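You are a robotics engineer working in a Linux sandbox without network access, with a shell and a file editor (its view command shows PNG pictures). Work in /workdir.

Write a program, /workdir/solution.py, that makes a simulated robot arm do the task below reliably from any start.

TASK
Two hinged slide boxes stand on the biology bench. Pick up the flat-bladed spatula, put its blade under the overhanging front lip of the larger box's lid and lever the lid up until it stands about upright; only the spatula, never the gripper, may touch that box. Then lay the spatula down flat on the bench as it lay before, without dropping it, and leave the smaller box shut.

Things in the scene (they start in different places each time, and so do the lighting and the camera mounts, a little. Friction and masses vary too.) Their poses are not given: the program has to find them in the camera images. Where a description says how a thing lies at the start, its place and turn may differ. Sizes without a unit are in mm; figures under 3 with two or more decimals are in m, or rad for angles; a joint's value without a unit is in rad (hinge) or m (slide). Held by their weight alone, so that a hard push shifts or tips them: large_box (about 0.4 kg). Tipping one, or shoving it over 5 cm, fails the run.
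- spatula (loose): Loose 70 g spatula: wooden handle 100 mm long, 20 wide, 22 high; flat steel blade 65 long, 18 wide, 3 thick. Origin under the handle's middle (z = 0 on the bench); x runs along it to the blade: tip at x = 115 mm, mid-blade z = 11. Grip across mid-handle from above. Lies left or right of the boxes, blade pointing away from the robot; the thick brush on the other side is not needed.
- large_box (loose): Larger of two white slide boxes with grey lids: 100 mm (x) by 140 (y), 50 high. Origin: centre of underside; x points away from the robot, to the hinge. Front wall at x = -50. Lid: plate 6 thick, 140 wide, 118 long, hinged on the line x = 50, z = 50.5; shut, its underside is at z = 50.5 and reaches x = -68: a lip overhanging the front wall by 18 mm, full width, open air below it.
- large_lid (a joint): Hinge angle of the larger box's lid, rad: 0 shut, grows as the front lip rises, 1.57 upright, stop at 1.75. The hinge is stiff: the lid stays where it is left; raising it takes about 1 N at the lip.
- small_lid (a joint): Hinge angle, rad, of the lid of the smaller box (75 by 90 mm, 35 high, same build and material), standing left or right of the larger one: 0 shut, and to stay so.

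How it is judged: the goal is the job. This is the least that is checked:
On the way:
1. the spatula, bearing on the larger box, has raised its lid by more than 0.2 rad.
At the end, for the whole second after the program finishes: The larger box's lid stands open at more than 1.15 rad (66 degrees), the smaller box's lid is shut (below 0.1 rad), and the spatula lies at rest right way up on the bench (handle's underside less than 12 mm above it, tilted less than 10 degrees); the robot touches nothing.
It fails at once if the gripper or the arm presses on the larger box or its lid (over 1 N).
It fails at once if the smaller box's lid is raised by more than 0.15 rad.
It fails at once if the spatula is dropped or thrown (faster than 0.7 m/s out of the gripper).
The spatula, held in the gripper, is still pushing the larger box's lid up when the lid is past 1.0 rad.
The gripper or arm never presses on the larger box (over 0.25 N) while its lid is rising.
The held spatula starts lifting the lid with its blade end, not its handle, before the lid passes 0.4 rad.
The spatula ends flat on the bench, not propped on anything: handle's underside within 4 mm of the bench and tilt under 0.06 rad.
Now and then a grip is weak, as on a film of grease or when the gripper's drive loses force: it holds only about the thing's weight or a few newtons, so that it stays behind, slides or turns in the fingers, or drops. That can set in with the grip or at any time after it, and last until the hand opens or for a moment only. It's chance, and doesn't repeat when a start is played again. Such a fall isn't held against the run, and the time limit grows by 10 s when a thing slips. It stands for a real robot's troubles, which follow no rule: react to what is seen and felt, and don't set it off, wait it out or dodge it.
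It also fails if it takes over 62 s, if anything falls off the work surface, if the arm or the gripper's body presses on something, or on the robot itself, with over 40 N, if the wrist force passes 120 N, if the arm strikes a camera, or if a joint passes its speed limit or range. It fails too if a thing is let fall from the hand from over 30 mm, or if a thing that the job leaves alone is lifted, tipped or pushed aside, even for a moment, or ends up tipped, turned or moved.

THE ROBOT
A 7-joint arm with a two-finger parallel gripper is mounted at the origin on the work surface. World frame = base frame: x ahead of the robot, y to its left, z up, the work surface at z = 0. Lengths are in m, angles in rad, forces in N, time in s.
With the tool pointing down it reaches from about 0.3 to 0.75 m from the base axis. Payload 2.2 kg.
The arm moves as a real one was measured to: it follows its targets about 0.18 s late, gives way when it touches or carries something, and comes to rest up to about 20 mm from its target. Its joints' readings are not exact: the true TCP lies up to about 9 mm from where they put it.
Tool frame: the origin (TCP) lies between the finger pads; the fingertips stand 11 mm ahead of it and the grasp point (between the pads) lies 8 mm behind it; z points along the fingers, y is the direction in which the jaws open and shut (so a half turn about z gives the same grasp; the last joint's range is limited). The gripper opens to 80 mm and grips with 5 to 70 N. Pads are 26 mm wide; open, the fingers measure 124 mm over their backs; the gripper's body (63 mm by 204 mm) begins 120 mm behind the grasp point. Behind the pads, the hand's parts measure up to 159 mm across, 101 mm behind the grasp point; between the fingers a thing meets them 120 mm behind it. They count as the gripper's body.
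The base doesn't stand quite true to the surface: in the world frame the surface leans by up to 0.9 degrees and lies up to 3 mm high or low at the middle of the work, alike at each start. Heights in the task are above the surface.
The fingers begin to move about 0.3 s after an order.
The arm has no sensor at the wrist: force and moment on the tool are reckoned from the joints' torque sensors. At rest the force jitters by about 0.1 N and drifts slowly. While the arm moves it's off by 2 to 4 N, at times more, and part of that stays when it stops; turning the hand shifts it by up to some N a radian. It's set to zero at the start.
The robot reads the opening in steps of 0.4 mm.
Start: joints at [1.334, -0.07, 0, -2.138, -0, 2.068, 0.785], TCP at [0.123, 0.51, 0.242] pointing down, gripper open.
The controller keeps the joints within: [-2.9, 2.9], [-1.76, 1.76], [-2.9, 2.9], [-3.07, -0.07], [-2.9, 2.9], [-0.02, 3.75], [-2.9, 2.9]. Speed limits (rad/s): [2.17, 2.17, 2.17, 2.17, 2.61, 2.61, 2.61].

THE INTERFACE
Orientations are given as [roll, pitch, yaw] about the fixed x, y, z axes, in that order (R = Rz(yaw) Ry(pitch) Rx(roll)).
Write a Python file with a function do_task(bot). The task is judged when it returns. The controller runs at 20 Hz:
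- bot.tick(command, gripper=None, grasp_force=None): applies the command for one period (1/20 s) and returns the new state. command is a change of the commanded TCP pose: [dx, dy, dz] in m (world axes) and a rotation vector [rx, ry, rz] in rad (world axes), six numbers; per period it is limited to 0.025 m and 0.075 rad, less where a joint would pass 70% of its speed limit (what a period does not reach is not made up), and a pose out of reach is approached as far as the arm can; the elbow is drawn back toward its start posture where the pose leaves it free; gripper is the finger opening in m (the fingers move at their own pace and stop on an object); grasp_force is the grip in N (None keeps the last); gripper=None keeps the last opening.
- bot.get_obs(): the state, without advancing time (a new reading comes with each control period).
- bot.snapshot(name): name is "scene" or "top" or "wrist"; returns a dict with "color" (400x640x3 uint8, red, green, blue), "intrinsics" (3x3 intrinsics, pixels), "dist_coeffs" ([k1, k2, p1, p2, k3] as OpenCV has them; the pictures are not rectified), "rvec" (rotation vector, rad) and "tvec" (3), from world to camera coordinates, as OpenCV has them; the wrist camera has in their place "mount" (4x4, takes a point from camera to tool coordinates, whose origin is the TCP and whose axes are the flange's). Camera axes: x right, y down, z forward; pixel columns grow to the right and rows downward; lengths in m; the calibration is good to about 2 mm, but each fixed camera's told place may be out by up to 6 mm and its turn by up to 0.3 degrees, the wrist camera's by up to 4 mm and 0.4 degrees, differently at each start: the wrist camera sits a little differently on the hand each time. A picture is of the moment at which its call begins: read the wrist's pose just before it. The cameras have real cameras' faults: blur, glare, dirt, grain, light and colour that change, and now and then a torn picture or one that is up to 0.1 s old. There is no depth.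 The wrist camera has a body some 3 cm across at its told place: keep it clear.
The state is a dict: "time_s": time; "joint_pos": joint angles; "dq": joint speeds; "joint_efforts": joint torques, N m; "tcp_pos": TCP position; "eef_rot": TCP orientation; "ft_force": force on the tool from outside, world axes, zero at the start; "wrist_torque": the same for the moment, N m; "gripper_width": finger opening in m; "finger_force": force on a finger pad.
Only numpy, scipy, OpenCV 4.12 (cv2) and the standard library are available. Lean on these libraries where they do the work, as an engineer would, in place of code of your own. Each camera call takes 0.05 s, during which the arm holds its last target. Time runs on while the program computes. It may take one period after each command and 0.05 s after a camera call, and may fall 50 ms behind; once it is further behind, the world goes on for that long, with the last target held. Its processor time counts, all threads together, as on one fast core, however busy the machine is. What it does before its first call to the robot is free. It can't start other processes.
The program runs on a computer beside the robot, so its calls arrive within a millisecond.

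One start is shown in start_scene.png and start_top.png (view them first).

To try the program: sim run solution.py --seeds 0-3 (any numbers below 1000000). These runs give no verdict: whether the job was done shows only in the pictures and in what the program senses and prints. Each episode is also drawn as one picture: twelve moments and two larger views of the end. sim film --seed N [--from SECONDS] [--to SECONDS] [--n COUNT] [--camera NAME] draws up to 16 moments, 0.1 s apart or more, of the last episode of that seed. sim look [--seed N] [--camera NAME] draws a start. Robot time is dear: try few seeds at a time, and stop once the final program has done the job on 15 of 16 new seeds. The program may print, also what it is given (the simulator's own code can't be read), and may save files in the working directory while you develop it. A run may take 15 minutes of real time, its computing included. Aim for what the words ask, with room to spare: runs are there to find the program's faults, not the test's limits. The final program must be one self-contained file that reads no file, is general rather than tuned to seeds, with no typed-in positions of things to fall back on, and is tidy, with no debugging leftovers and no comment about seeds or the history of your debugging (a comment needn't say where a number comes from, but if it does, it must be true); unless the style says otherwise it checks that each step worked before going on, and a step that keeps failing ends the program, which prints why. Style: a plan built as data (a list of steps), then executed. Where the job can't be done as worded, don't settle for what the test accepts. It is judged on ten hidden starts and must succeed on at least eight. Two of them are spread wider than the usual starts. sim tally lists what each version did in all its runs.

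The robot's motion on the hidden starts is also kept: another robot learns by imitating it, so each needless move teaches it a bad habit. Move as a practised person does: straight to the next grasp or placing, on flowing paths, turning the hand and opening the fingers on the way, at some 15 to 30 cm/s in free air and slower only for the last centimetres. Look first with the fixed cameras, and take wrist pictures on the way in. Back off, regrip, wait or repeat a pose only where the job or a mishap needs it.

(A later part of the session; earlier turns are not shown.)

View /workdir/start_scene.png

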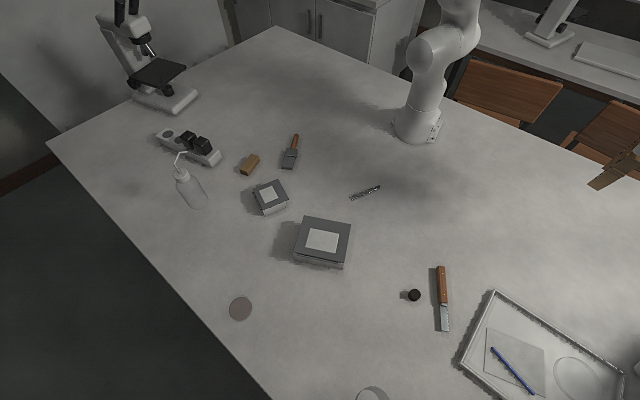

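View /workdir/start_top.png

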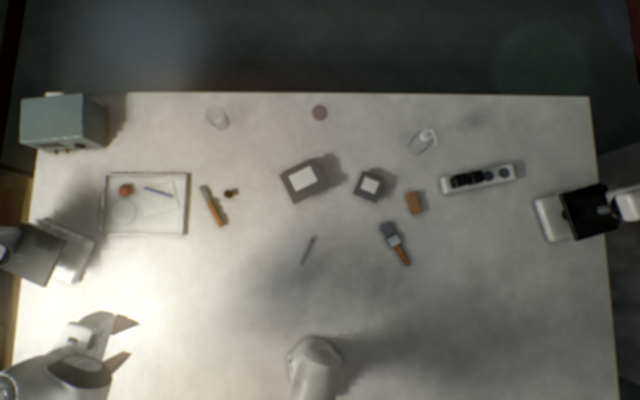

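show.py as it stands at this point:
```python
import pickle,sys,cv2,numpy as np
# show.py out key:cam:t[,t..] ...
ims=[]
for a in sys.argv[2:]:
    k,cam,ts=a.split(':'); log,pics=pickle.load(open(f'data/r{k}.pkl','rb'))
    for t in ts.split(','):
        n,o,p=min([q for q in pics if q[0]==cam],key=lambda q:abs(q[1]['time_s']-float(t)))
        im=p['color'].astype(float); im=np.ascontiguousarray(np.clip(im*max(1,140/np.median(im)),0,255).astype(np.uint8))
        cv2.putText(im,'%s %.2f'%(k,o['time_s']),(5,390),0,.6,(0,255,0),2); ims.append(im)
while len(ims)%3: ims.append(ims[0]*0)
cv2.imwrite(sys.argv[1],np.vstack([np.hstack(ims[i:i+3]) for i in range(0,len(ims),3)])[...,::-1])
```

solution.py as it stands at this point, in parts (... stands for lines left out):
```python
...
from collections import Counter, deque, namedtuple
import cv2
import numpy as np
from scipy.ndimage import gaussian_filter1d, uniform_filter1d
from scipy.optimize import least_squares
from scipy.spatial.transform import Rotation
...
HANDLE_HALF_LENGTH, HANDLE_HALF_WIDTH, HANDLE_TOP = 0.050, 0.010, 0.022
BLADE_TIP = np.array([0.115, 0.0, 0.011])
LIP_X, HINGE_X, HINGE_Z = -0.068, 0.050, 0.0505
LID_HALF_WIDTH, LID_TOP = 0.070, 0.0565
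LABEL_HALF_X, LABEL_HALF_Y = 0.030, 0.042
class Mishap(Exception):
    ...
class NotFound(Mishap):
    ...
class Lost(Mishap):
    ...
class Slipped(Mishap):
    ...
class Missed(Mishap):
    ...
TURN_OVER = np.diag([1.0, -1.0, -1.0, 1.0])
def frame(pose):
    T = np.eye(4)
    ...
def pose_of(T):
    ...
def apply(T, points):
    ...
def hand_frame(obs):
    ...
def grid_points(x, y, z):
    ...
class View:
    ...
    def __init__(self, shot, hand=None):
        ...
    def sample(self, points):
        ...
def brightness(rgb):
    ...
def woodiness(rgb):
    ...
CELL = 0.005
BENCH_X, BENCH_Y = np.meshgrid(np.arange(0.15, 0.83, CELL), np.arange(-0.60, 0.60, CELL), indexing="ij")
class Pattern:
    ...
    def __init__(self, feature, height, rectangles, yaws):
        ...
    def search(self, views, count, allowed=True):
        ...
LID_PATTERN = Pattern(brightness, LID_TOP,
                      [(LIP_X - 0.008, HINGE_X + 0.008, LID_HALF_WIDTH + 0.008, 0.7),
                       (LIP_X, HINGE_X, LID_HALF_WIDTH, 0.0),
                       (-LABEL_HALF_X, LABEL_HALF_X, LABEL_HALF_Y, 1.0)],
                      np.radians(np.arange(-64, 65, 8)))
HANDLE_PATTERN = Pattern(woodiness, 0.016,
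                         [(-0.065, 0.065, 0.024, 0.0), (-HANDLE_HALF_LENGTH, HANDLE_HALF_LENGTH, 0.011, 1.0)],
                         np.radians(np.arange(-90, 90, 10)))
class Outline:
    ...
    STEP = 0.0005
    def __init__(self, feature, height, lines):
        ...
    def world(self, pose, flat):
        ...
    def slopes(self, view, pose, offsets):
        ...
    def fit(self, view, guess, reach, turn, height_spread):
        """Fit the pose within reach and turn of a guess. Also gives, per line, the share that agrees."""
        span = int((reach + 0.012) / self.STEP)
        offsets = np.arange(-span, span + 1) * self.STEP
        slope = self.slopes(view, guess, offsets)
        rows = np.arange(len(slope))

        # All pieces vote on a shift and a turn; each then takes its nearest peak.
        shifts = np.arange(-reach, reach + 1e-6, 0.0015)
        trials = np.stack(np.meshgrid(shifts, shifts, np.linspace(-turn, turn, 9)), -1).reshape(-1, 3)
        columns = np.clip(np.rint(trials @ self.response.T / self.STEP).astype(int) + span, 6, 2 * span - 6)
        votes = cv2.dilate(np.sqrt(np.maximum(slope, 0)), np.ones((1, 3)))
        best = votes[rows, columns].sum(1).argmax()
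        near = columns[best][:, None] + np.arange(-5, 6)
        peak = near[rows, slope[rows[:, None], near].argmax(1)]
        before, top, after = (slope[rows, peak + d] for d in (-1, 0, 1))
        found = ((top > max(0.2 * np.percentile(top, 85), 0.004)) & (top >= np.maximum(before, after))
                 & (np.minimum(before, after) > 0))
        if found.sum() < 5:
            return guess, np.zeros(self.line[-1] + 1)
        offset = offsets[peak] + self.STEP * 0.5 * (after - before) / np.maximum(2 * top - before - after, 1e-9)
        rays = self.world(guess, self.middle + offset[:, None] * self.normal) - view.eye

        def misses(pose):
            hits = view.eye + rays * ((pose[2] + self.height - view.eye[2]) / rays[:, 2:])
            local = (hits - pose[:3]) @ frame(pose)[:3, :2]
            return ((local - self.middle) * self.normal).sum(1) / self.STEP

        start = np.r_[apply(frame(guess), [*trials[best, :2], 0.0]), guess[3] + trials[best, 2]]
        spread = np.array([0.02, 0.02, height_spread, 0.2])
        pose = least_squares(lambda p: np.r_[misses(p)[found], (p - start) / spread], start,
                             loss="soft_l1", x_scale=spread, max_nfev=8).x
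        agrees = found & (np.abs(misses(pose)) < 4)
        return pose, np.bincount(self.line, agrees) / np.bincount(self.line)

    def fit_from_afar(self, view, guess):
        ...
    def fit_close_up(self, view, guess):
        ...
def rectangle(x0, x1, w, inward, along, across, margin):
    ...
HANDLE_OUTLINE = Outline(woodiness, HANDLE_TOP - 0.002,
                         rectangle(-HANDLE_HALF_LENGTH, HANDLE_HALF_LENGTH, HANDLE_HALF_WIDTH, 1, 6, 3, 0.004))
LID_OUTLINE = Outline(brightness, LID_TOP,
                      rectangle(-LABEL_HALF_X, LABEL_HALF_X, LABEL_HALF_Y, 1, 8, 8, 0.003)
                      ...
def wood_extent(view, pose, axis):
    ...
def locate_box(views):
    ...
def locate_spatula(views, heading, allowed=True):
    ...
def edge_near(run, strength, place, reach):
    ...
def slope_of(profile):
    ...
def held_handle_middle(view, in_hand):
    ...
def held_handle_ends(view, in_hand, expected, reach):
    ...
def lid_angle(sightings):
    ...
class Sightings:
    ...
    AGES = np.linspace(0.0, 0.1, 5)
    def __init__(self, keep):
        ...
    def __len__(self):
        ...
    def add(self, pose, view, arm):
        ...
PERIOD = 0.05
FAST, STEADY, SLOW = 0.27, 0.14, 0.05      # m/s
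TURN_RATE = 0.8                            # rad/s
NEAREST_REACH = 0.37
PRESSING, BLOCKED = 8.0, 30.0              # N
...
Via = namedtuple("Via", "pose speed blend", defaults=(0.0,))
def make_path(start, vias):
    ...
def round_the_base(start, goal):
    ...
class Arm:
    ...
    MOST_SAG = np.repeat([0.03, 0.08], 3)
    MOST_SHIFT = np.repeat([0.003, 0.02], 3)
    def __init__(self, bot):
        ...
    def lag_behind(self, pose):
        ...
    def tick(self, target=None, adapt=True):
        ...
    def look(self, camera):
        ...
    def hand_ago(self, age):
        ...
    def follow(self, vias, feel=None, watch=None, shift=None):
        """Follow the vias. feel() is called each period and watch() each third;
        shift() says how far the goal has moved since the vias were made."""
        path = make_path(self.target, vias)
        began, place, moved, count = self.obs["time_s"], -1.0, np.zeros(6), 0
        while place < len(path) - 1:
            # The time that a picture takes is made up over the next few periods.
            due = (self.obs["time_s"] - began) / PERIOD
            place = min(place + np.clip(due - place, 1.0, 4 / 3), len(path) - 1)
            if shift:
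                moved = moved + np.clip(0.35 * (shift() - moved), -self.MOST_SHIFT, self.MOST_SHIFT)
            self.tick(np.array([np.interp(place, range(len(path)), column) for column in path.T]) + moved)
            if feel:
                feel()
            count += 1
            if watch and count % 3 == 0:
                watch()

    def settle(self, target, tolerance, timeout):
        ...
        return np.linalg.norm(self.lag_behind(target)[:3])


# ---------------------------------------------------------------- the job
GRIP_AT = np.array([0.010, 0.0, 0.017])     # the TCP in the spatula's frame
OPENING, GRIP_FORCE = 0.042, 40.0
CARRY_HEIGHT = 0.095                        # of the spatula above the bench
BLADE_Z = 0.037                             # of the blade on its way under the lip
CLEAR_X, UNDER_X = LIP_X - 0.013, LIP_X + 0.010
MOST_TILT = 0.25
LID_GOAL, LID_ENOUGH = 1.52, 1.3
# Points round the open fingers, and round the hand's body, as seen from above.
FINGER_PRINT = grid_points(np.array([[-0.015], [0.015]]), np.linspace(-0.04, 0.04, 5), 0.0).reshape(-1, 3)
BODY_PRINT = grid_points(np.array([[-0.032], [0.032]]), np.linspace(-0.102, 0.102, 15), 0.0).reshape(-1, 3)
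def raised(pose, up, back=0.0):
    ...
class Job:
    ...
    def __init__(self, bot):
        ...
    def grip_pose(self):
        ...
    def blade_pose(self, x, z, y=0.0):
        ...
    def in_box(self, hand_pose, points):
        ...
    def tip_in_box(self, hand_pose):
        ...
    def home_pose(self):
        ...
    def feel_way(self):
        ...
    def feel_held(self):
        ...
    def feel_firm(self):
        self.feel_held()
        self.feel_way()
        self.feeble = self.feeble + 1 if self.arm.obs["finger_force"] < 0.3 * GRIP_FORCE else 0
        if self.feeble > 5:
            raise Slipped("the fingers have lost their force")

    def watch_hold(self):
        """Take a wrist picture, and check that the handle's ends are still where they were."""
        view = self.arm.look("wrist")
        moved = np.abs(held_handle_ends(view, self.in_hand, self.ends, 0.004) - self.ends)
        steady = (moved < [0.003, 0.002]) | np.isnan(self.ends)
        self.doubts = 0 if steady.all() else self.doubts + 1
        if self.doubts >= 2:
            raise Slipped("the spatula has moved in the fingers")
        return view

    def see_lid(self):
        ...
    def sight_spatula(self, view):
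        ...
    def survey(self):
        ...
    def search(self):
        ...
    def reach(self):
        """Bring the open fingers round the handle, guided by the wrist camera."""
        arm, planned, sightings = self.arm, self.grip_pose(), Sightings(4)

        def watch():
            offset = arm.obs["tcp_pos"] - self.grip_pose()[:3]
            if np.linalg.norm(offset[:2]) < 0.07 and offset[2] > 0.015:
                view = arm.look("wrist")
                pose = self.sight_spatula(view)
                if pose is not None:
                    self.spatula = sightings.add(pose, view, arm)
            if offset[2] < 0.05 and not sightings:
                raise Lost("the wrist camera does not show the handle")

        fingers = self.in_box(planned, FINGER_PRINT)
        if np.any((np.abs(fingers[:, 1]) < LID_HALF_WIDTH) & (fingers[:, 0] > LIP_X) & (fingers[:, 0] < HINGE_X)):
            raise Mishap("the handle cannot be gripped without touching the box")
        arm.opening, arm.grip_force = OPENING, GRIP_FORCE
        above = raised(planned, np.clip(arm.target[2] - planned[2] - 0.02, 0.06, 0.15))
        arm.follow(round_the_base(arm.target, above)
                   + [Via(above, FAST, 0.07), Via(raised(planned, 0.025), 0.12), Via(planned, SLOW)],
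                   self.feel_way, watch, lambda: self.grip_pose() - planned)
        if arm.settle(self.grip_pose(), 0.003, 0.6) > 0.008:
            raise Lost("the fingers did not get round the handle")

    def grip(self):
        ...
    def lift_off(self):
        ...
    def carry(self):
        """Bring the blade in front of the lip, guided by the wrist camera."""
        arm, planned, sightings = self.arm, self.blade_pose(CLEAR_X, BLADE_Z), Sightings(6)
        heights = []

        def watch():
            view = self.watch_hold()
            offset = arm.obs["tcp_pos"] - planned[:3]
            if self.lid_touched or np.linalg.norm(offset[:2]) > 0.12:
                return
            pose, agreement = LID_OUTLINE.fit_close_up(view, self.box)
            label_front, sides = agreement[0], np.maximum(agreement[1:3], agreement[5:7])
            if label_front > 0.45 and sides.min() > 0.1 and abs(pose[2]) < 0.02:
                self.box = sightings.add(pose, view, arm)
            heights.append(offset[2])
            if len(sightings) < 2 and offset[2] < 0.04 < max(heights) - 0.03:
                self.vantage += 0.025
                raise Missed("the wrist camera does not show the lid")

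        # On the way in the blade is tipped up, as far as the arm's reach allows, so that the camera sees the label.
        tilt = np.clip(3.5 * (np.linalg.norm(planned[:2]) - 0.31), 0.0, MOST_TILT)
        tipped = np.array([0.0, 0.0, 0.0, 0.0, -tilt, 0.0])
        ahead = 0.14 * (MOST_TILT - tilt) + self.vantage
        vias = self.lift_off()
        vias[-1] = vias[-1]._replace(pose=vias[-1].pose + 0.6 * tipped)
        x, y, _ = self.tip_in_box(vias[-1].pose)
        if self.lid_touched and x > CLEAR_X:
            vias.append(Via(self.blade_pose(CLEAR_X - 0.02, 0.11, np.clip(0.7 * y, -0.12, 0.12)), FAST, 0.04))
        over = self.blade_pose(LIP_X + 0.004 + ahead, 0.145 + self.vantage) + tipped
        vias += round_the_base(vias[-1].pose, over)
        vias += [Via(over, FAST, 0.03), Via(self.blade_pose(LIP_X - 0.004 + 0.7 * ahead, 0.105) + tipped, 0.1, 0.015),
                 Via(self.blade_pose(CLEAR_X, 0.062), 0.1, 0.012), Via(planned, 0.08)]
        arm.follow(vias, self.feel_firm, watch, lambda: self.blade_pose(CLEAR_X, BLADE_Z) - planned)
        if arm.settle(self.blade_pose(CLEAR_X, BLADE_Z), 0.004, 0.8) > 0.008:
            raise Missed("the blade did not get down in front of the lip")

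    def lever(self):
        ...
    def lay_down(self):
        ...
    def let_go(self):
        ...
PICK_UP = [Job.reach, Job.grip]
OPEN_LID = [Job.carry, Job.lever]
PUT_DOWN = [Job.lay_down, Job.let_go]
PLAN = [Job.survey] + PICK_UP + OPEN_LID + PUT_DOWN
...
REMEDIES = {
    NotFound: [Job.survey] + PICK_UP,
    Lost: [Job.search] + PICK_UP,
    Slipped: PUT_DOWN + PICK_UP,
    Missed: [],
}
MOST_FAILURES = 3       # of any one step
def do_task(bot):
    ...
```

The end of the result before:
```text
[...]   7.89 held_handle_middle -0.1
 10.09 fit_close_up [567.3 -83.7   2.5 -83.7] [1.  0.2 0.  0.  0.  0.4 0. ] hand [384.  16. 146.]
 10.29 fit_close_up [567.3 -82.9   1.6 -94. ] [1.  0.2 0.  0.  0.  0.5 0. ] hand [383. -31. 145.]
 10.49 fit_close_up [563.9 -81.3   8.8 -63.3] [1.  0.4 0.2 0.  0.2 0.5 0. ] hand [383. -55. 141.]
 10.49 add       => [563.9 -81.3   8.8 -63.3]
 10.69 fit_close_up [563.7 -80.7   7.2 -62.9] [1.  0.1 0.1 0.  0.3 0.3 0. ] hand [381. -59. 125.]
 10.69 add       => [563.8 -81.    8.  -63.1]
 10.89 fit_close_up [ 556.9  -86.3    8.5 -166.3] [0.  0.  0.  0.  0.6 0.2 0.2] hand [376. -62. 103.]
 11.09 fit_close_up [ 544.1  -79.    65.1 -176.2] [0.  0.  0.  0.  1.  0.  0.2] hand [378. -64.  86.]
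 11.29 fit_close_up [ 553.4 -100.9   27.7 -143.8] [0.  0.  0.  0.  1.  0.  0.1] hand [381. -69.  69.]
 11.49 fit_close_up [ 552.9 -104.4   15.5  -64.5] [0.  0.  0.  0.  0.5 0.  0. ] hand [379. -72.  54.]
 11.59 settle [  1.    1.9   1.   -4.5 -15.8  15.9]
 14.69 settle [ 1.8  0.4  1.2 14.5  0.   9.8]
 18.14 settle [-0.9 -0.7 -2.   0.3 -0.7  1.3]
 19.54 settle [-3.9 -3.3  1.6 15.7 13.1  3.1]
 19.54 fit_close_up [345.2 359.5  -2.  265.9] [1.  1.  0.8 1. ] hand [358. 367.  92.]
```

```bash
cd /workdir; python3 show.py pics/a.png 363701:wrist:7.28,7.48,7.68 375361:wrist:10.29,10.49,10.69,3.8,4.0,4.2; python3 - <<'E'
import pickle,numpy as np
np.set_printoptions(precision=3,suppress=True,linewidth=220)
log,p=pickle.load(open('data/r375361.pkl','rb'))
for c,g,o in log:
    if 3.4<o['time_s']<4.7 or 9.5<o['time_s']<13: print('%.2f'%o['time_s'],o['tcp_pos'],o['eef_rot'][1].round(3),g[2][4].round(3),g[1],round(o['gripper_width'],4),round(o['finger_force'],1),o['joint_pos'][3].round(2))
E
```

View /workdir/pics/a.png

```text
3.44 [0.353 0.362 0.018] 0.001 0.0 None 0.0419 0.0 -2.38
3.49 [0.353 0.362 0.018] 0.001 0.0 None 0.0396 0.0 -2.38
3.54 [0.353 0.363 0.018] 0.001 0.0 None 0.0359 0.0 -2.38
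3.59 [0.353 0.363 0.018] 0.001 0.0 None 0.031 0.0 -2.38
3.64 [0.353 0.363 0.018] 0.001 0.0 None 0.0262 0.0 -2.38
3.69 [0.353 0.363 0.018] 0.002 0.0 None 0.0213 0.0 -2.38
3.74 [0.353 0.363 0.018] 0.002 0.0 None 0.018 40.0 -2.38
3.84 [0.353 0.363 0.018] 0.002 0.0 [-0.145  0.458  0.012] 0.018 40.0 -2.38
3.89 [0.353 0.363 0.018] 0.002 0.0 [-0.145  0.458  0.012] 0.0176 29.9 -2.38
3.94 [0.353 0.363 0.018] 0.002 0.0 [-0.145  0.458  0.012] 0.0194 5.0 -2.38
4.04 [0.353 0.363 0.018] 0.002 -0.001 [-0.145  0.458  0.012] 0.0198 1.6 -2.38
4.09 [0.353 0.363 0.018] 0.002 -0.008 [-0.145  0.458  0.012] 0.0198 1.6 -2.38
4.14 [0.353 0.363 0.018] 0.002 -0.021 [-0.145  0.459  0.012] 0.0198 1.6 -2.38
4.24 [0.354 0.365 0.023] -0.006 -0.04 [-0.144  0.462  0.017] 0.0198 1.6 -2.38
4.29 [0.356 0.367 0.027] -0.014 -0.065 [-0.143  0.464  0.023] 0.0198 1.6 -2.38
4.34 [0.357 0.368 0.033] -0.025 -0.064 [-0.142  0.466  0.029] 0.0194 1.5 -2.38
4.39 [0.359 0.369 0.041] -0.039 -0.062 [-0.14   0.467  0.039] 0.0127 0.0 -2.39
4.44 [0.359 0.369 0.049] -0.051 -0.056 [-0.14   0.467  0.048] 0.0045 0.0 -2.4
4.49 [0.358 0.368 0.057] -0.059 -0.055 None 0.0015 0.0 -2.41
4.54 [0.355 0.367 0.063] -0.061 -0.055 None 0.0007 0.0 -2.42
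4.59 [0.353 0.366 0.067] -0.06 -0.053 None 0.0004 0.0 -2.43
4.64 [0.35  0.364 0.07 ] -0.059 -0.05 None 0.0004 0.0 -2.44
4.69 [0.348 0.362 0.071] -0.057 -0.047 None 0.0004 0.0 -2.44
9.59 [0.366 0.145 0.131] -0.191 -0.211 [-0.113  0.225  0.144] 0.0168 40.0 -2.87
9.64 [0.368 0.133 0.133] -0.196 -0.215 [-0.11   0.211  0.146] 0.0168 40.0 -2.88
9.69 [0.37  0.121 0.134] -0.201 -0.219 [-0.107  0.198  0.148] 0.0168 40.0 -2.89
9.79 [0.374 0.094 0.137] -0.213 -0.223 [-0.1    0.17   0.152] 0.0168 40.0 -2.91
9.84 [0.376 0.081 0.139] -0.217 -0.227 [-0.097  0.156  0.154] 0.0168 40.0 -2.92
9.89 [0.378 0.069 0.14 ] -0.222 -0.231 [-0.095  0.143  0.156] 0.0168 40.0 -2.92
9.99 [0.381 0.041 0.143] -0.229 -0.235 [-0.089  0.114  0.16 ] 0.0168 40.0 -2.93
10.04 [0.382 0.028 0.144] -0.233 -0.239 [-0.087  0.1    0.161] 0.0168 40.0 -2.93
10.09 [0.384 0.016 0.146] -0.236 -0.243 [-0.085  0.087  0.163] 0.0168 40.0 -2.93
10.19 [ 0.385 -0.009  0.146] -0.24 -0.246 [-0.082  0.06   0.164] 0.0168 40.0 -2.93
10.24 [ 0.384 -0.021  0.146] -0.241 -0.248 [-0.081  0.047  0.164] 0.0168 40.0 -2.93
10.29 [ 0.383 -0.031  0.145] -0.24 -0.248 [-0.081  0.036  0.163] 0.0168 40.0 -2.93
10.39 [ 0.382 -0.047  0.143] -0.243 -0.246 [-0.081  0.018  0.162] 0.0168 40.0 -2.93
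10.44 [ 0.383 -0.052  0.143] -0.246 -0.239 [-0.08   0.013  0.161] 0.0168 40.0 -2.93
10.49 [ 0.383 -0.055  0.141] -0.248 -0.226 [-0.08   0.009  0.16 ] 0.0168 40.0 -2.93
10.59 [ 0.383 -0.058  0.135] -0.248 -0.206 [-0.08   0.011  0.145] 0.0168 40.0 -2.93
10.64 [ 0.383 -0.058  0.13 ] -0.243 -0.178 [-0.08   0.01   0.139] 0.0168 40.0 -2.93
10.69 [ 0.381 -0.059  0.125] -0.233 -0.145 [-0.082  0.009  0.133] 0.0168 40.0 -2.93
10.79 [ 0.377 -0.061  0.113] -0.201 -0.109 [-0.085  0.008  0.119] 0.0168 40.0 -2.93
10.84 [ 0.376 -0.061  0.108] -0.186 -0.075 [-0.086  0.008  0.112] 0.0168 40.0 -2.92
10.89 [ 0.376 -0.062  0.103] -0.169 -0.046 [-0.086  0.007  0.106] 0.0168 40.0 -2.91
10.99 [ 0.375 -0.062  0.094] -0.121 -0.023 [-0.086  0.007  0.092] 0.0168 40.0 -2.87
11.04 [ 0.376 -0.063  0.09 ] -0.1 -0.01 [-0.085  0.006  0.086] 0.0168 40.0 -2.85
11.09 [ 0.378 -0.064  0.086] -0.081 -0.003 [-0.083  0.005  0.08 ] 0.0168 40.0 -2.83
11.19 [ 0.38  -0.066  0.078] -0.049 0.0 [-0.081  0.004  0.068] 0.0168 40.0 -2.8
11.24 [ 0.381 -0.067  0.073] -0.036 0.001 [-0.08   0.002  0.062] 0.0168 40.0 -2.79
11.29 [ 0.381 -0.069  0.069] -0.023 0.001 [-0.08   0.001  0.056] 0.0168 40.0 -2.78
11.39 [ 0.38  -0.071  0.06 ] -0.0 0.001 [-0.081 -0.002  0.045] 0.0168 40.0 -2.77
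11.44 [ 0.379 -0.072  0.057] 0.007 0.001 [-0.082 -0.002  0.041] 0.0168 40.0 -2.76
11.49 [ 0.379 -0.072  0.054] 0.012 0.001 [-0.082 -0.003  0.038] 0.0168 40.0 -2.76
11.59 [ 0.379 -0.071  0.051] 0.017 0.001 [-0.082 -0.002  0.034] 0.0168 40.0 -2.76
11.64 [ 0.379 -0.071  0.05 ] 0.017 0.001 [-0.082 -0.001  0.034] 0.0168 40.0 -2.75
11.69 [ 0.38 -0.07  0.05] 0.017 0.001 [-0.081 -0.     0.034] 0.0168 40.0 -2.75
11.74 [ 0.38  -0.07   0.051] 0.015 0.001 [-0.081  0.     0.034] 0.0168 40.0 -2.75
11.84 [ 0.381 -0.07   0.051] 0.012 0.001 [-0.08   0.     0.035] 0.0168 40.0 -2.75
11.89 [ 0.382 -0.07   0.051] 0.01 0.001 [-0.079 -0.     0.035] 0.0168 40.0 -2.75
11.94 [ 0.382 -0.07   0.052] 0.009 0.001 [-0.079 -0.     0.036] 0.0168 40.0 -2.75
12.04 [ 0.384 -0.07   0.053] 0.005 0.001 [-0.077 -0.     0.037] 0.0168 40.0 -2.75
12.09 [ 0.386 -0.07   0.053] 0.003 0.001 [-0.075 -0.     0.038] 0.0168 40.0 -2.75
12.14 [ 0.388 -0.07   0.054] 0.001 0.001 [-0.073  0.     0.039] 0.0168 40.0 -2.74
12.24 [ 0.393 -0.07   0.055] -0.002 0.001 [-0.068  0.001  0.04 ] 0.0168 40.0 -2.73
12.29 [ 0.395 -0.07   0.055] -0.003 0.001 [-0.066  0.001  0.04 ] 0.0168 40.0 -2.72
12.34 [ 0.397 -0.07   0.055] -0.004 0.001 [-0.064  0.     0.041] 0.0168 40.0 -2.72
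12.44 [ 0.402 -0.071  0.056] -0.006 0.001 [-0.059 -0.     0.041] 0.0168 40.0 -2.71
12.49 [ 0.404 -0.071  0.056] -0.008 0.001 [-0.057 -0.     0.042] 0.0168 40.0 -2.7
12.54 [ 0.405 -0.072  0.057] -0.01 0.001 [-0.056 -0.     0.043] 0.0168 40.0 -2.7
12.64 [ 0.407 -0.072  0.058] -0.009 0.001 [-0.054 -0.001  0.045] 0.0168 40.0 -2.69
12.69 [ 0.407 -0.073  0.059] -0.007 0.001 [-0.054 -0.001  0.045] 0.0168 40.0 -2.69
12.74 [ 0.407 -0.073  0.06 ] -0.004 0.001 [-0.054 -0.002  0.045] 0.0168 40.0 -2.69
12.84 [ 0.407 -0.073  0.063] 0.003 0.001 [-0.054 -0.002  0.047] 0.0168 40.0 -2.68
12.89 [ 0.407 -0.073  0.065] 0.006 0.001 [-0.054 -0.002  0.049] 0.0168 40.0 -2.67
12.94 [ 0.407 -0.073  0.068] 0.008 0.001 [-0.053 -0.002  0.052] 0.0168 40.0 -2.67
```

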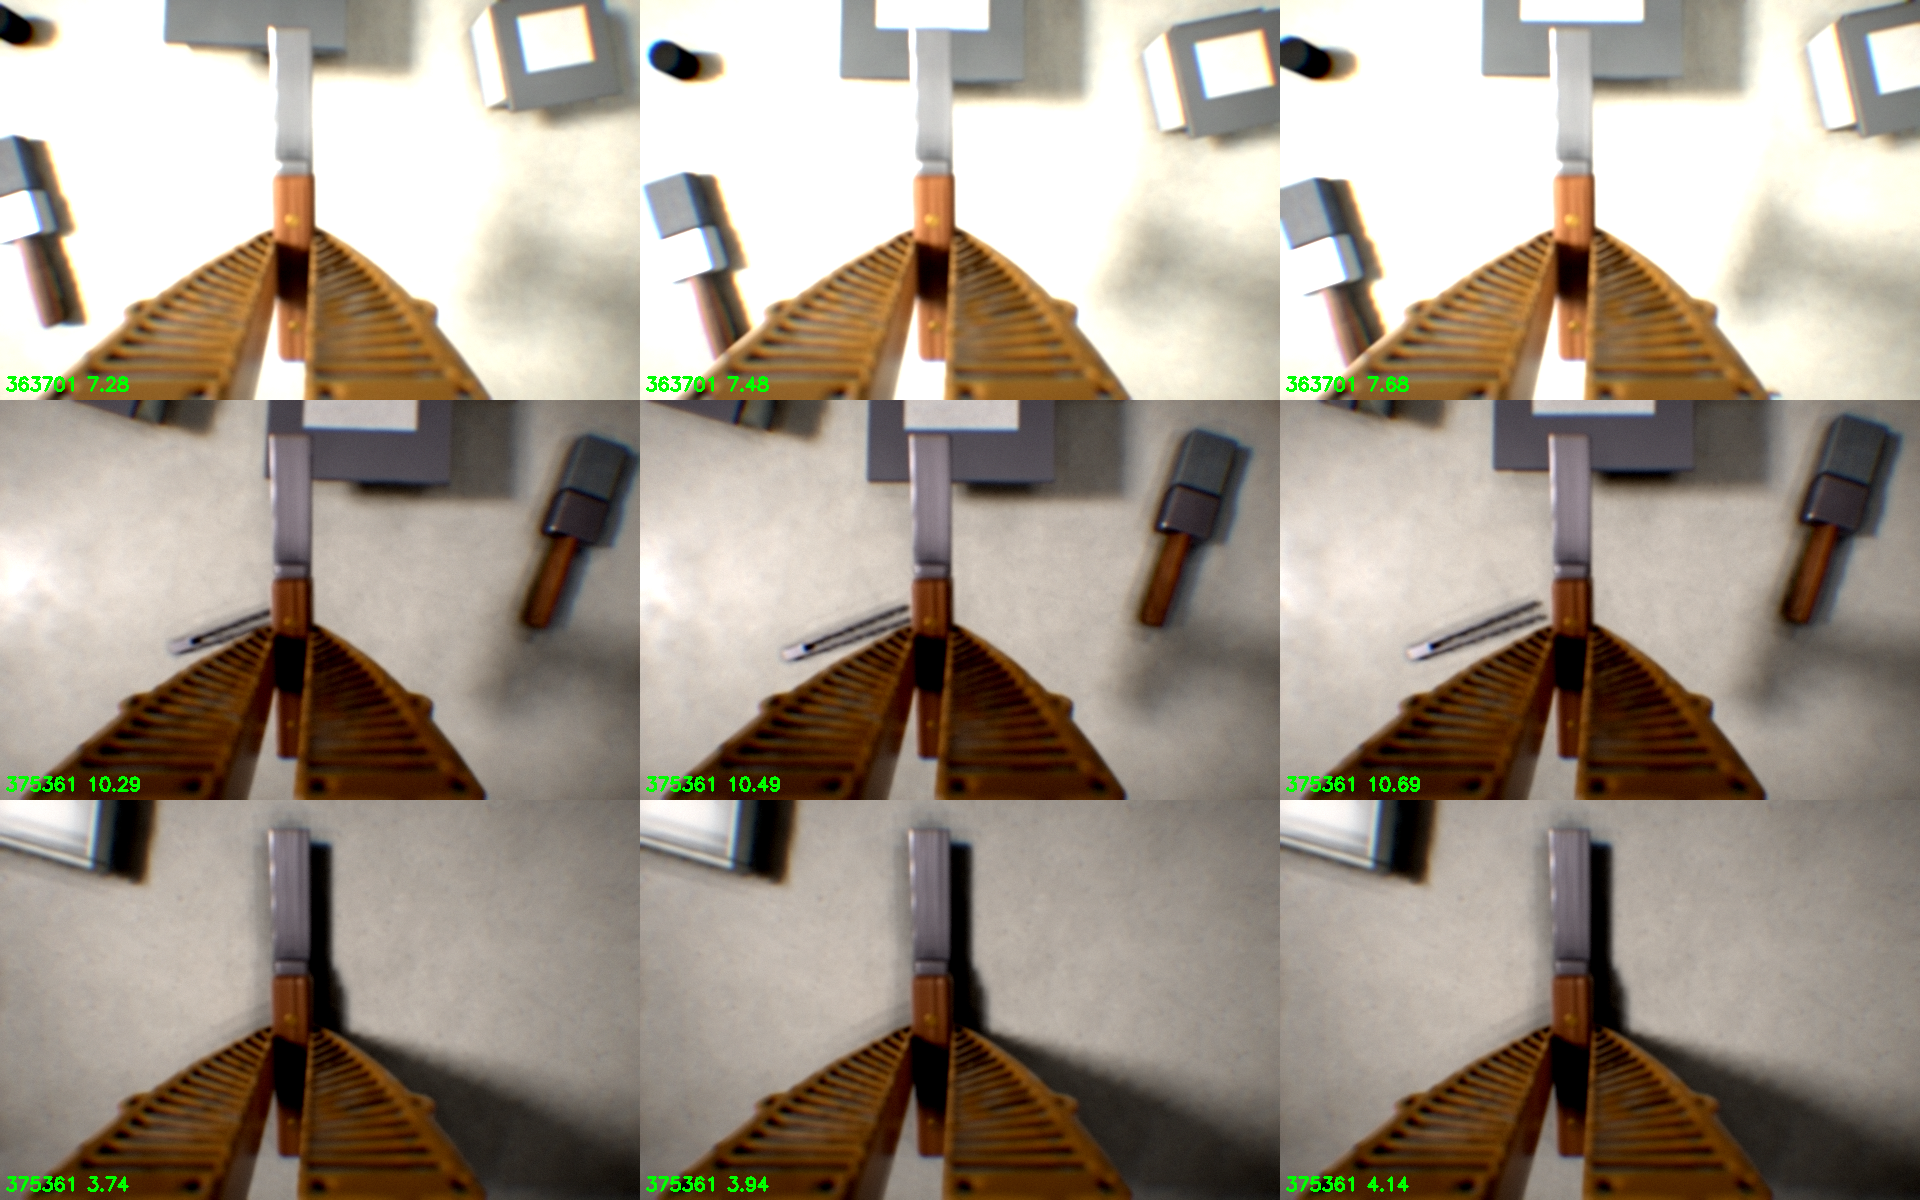

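```bash
cd /workdir; python3 - <<'E'
s=open('solution.py').read()
def rep(a,b):
    global s
    assert s.count(a)==1,a
    s=s.replace(a,b)
rep("0.2 * np.percentile(top, 85)","0.12 * np.percentile(top, 85)")
rep("watch() each third;","watch() every other;")
rep("1.0, 4 / 3)","1.0, 1.5)")
rep("count % 3 == 0","count % 2 == 0")
rep("self.feeble > 5","self.feeble > 2")
rep("self.doubts >= 2","self.doubts >= 3")
rep("LIP_X + 0.004 + ahead","LIP_X + 0.010 + ahead")
rep("LIP_X - 0.004 + 0.7 * ahead","LIP_X - 0.001 + 0.7 * ahead")
rep("Sightings(4)","Sightings(5)")
rep("3.5 * (np.linalg.norm(planned[:2]) - 0.31)","3.5 * (np.linalg.norm(planned[:2]) - 0.325)")
rep("BLADE_Z = 0.037","BLADE_Z = 0.035")
open('solution.py','w').write(s)
E
cat > ev.py <<'E'
# offline: where is the lip relative to the blade, from the close-up pictures during insertion
from solution import *
import pickle,sys
np.set_printoptions(precision=1,suppress=True,linewidth=220)
O=Outline(brightness,LID_TOP,[((LIP_X,-.068),(LIP_X,-.015),(-1,0),10),((LIP_X,.015),(LIP_X,.068),(-1,0),10),((LIP_X+.002,.07),(LIP_X+.022,.07),(0,1),8),((LIP_X+.002,-.07),(LIP_X+.022,-.07),(0,-1),8)])
for k in sys.argv[1:]:
    log,pics=pickle.load(open(f'data/r{k}.pkl','rb'))
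    L=[l for l in open(f'data/l{k}.txt') if '=>' in l][-1]; box=np.array(L.split('[')[1].split(']')[0].split(),float)/1e3
    tips={round(o['time_s'],2):g[1] for c,g,o in log}
    for n,o,p in pics:
        tip=tips.get(round(o['time_s'],2))
        if n=='wrist' and tip is not None and abs(tip[1])<.02 and tip[0]>-.066 and tip[2]<.05:
            q,a=O.fit(View(p,hand_frame(o)),box,.009,.05,.01); d=(np.linalg.inv(frame(box))@frame(q)); print(k,'tip',tip*1e3,'lip error',(apply(d,[LIP_X,0,0])-[LIP_X,0,0])*1e3,a)
E
python3 ev.py 363701 375361 382235 337331
python3 - <<'E'
import cv2,pickle,numpy as np
S,log,pics=pickle.load(open('/workdir/data/x382235.pkl','rb'))
cv2.imwrite('/workdir/pics/a.png',cv2.resize(np.hstack([pics[i][2]['color'][150:400,0:220] for i in (7,8,9)]),None,fx=3,fy=3,interpolation=cv2.INTER_CUBIC)[...,::-1])
E
```

View /workdir/pics/a.png

```text
363701 tip [-62.5   0.2  41.4] lip error [-5.2 -7.6 14.8] [0.6 1.  0.6 0. ]
363701 tip [-57.6  -0.3  42.8] lip error [-4.  -6.8 13.2] [0.5 1.  0.9 0. ]
363701 tip [-55.3  -0.6  46.4] lip error [ -5.5 -16.6  33.9] [0.8 1.  1.  0. ]
375361 tip [-63.6   0.4  40.6] lip error [-0.3  0.9  0.4] [0.7 1.  0.8 0.1]
375361 tip [-55.9  -0.5  42.8] lip error [-0.6  0.7  1.4] [0.6 1.  1.  0.2]
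375361 tip [-53.8  -1.8  45.5] lip error [-0.3  0.5  1.5] [0.5 1.  1.  0.2]
Traceback (most recent call last):
  File "/workdir/ev.py", line 8, in <module>
    L=[l for l in open(f'data/l{k}.txt') if '=>' in l][-1]; box=np.array(L.split('[')[1].split(']')[0].split(),float)/1e3
      ~~~~~~~~~~~~~~~~~~~~~~~~~~~~~~~~~~~~~~~~~~~~~~~~^^^^
IndexError: list index out of range
```

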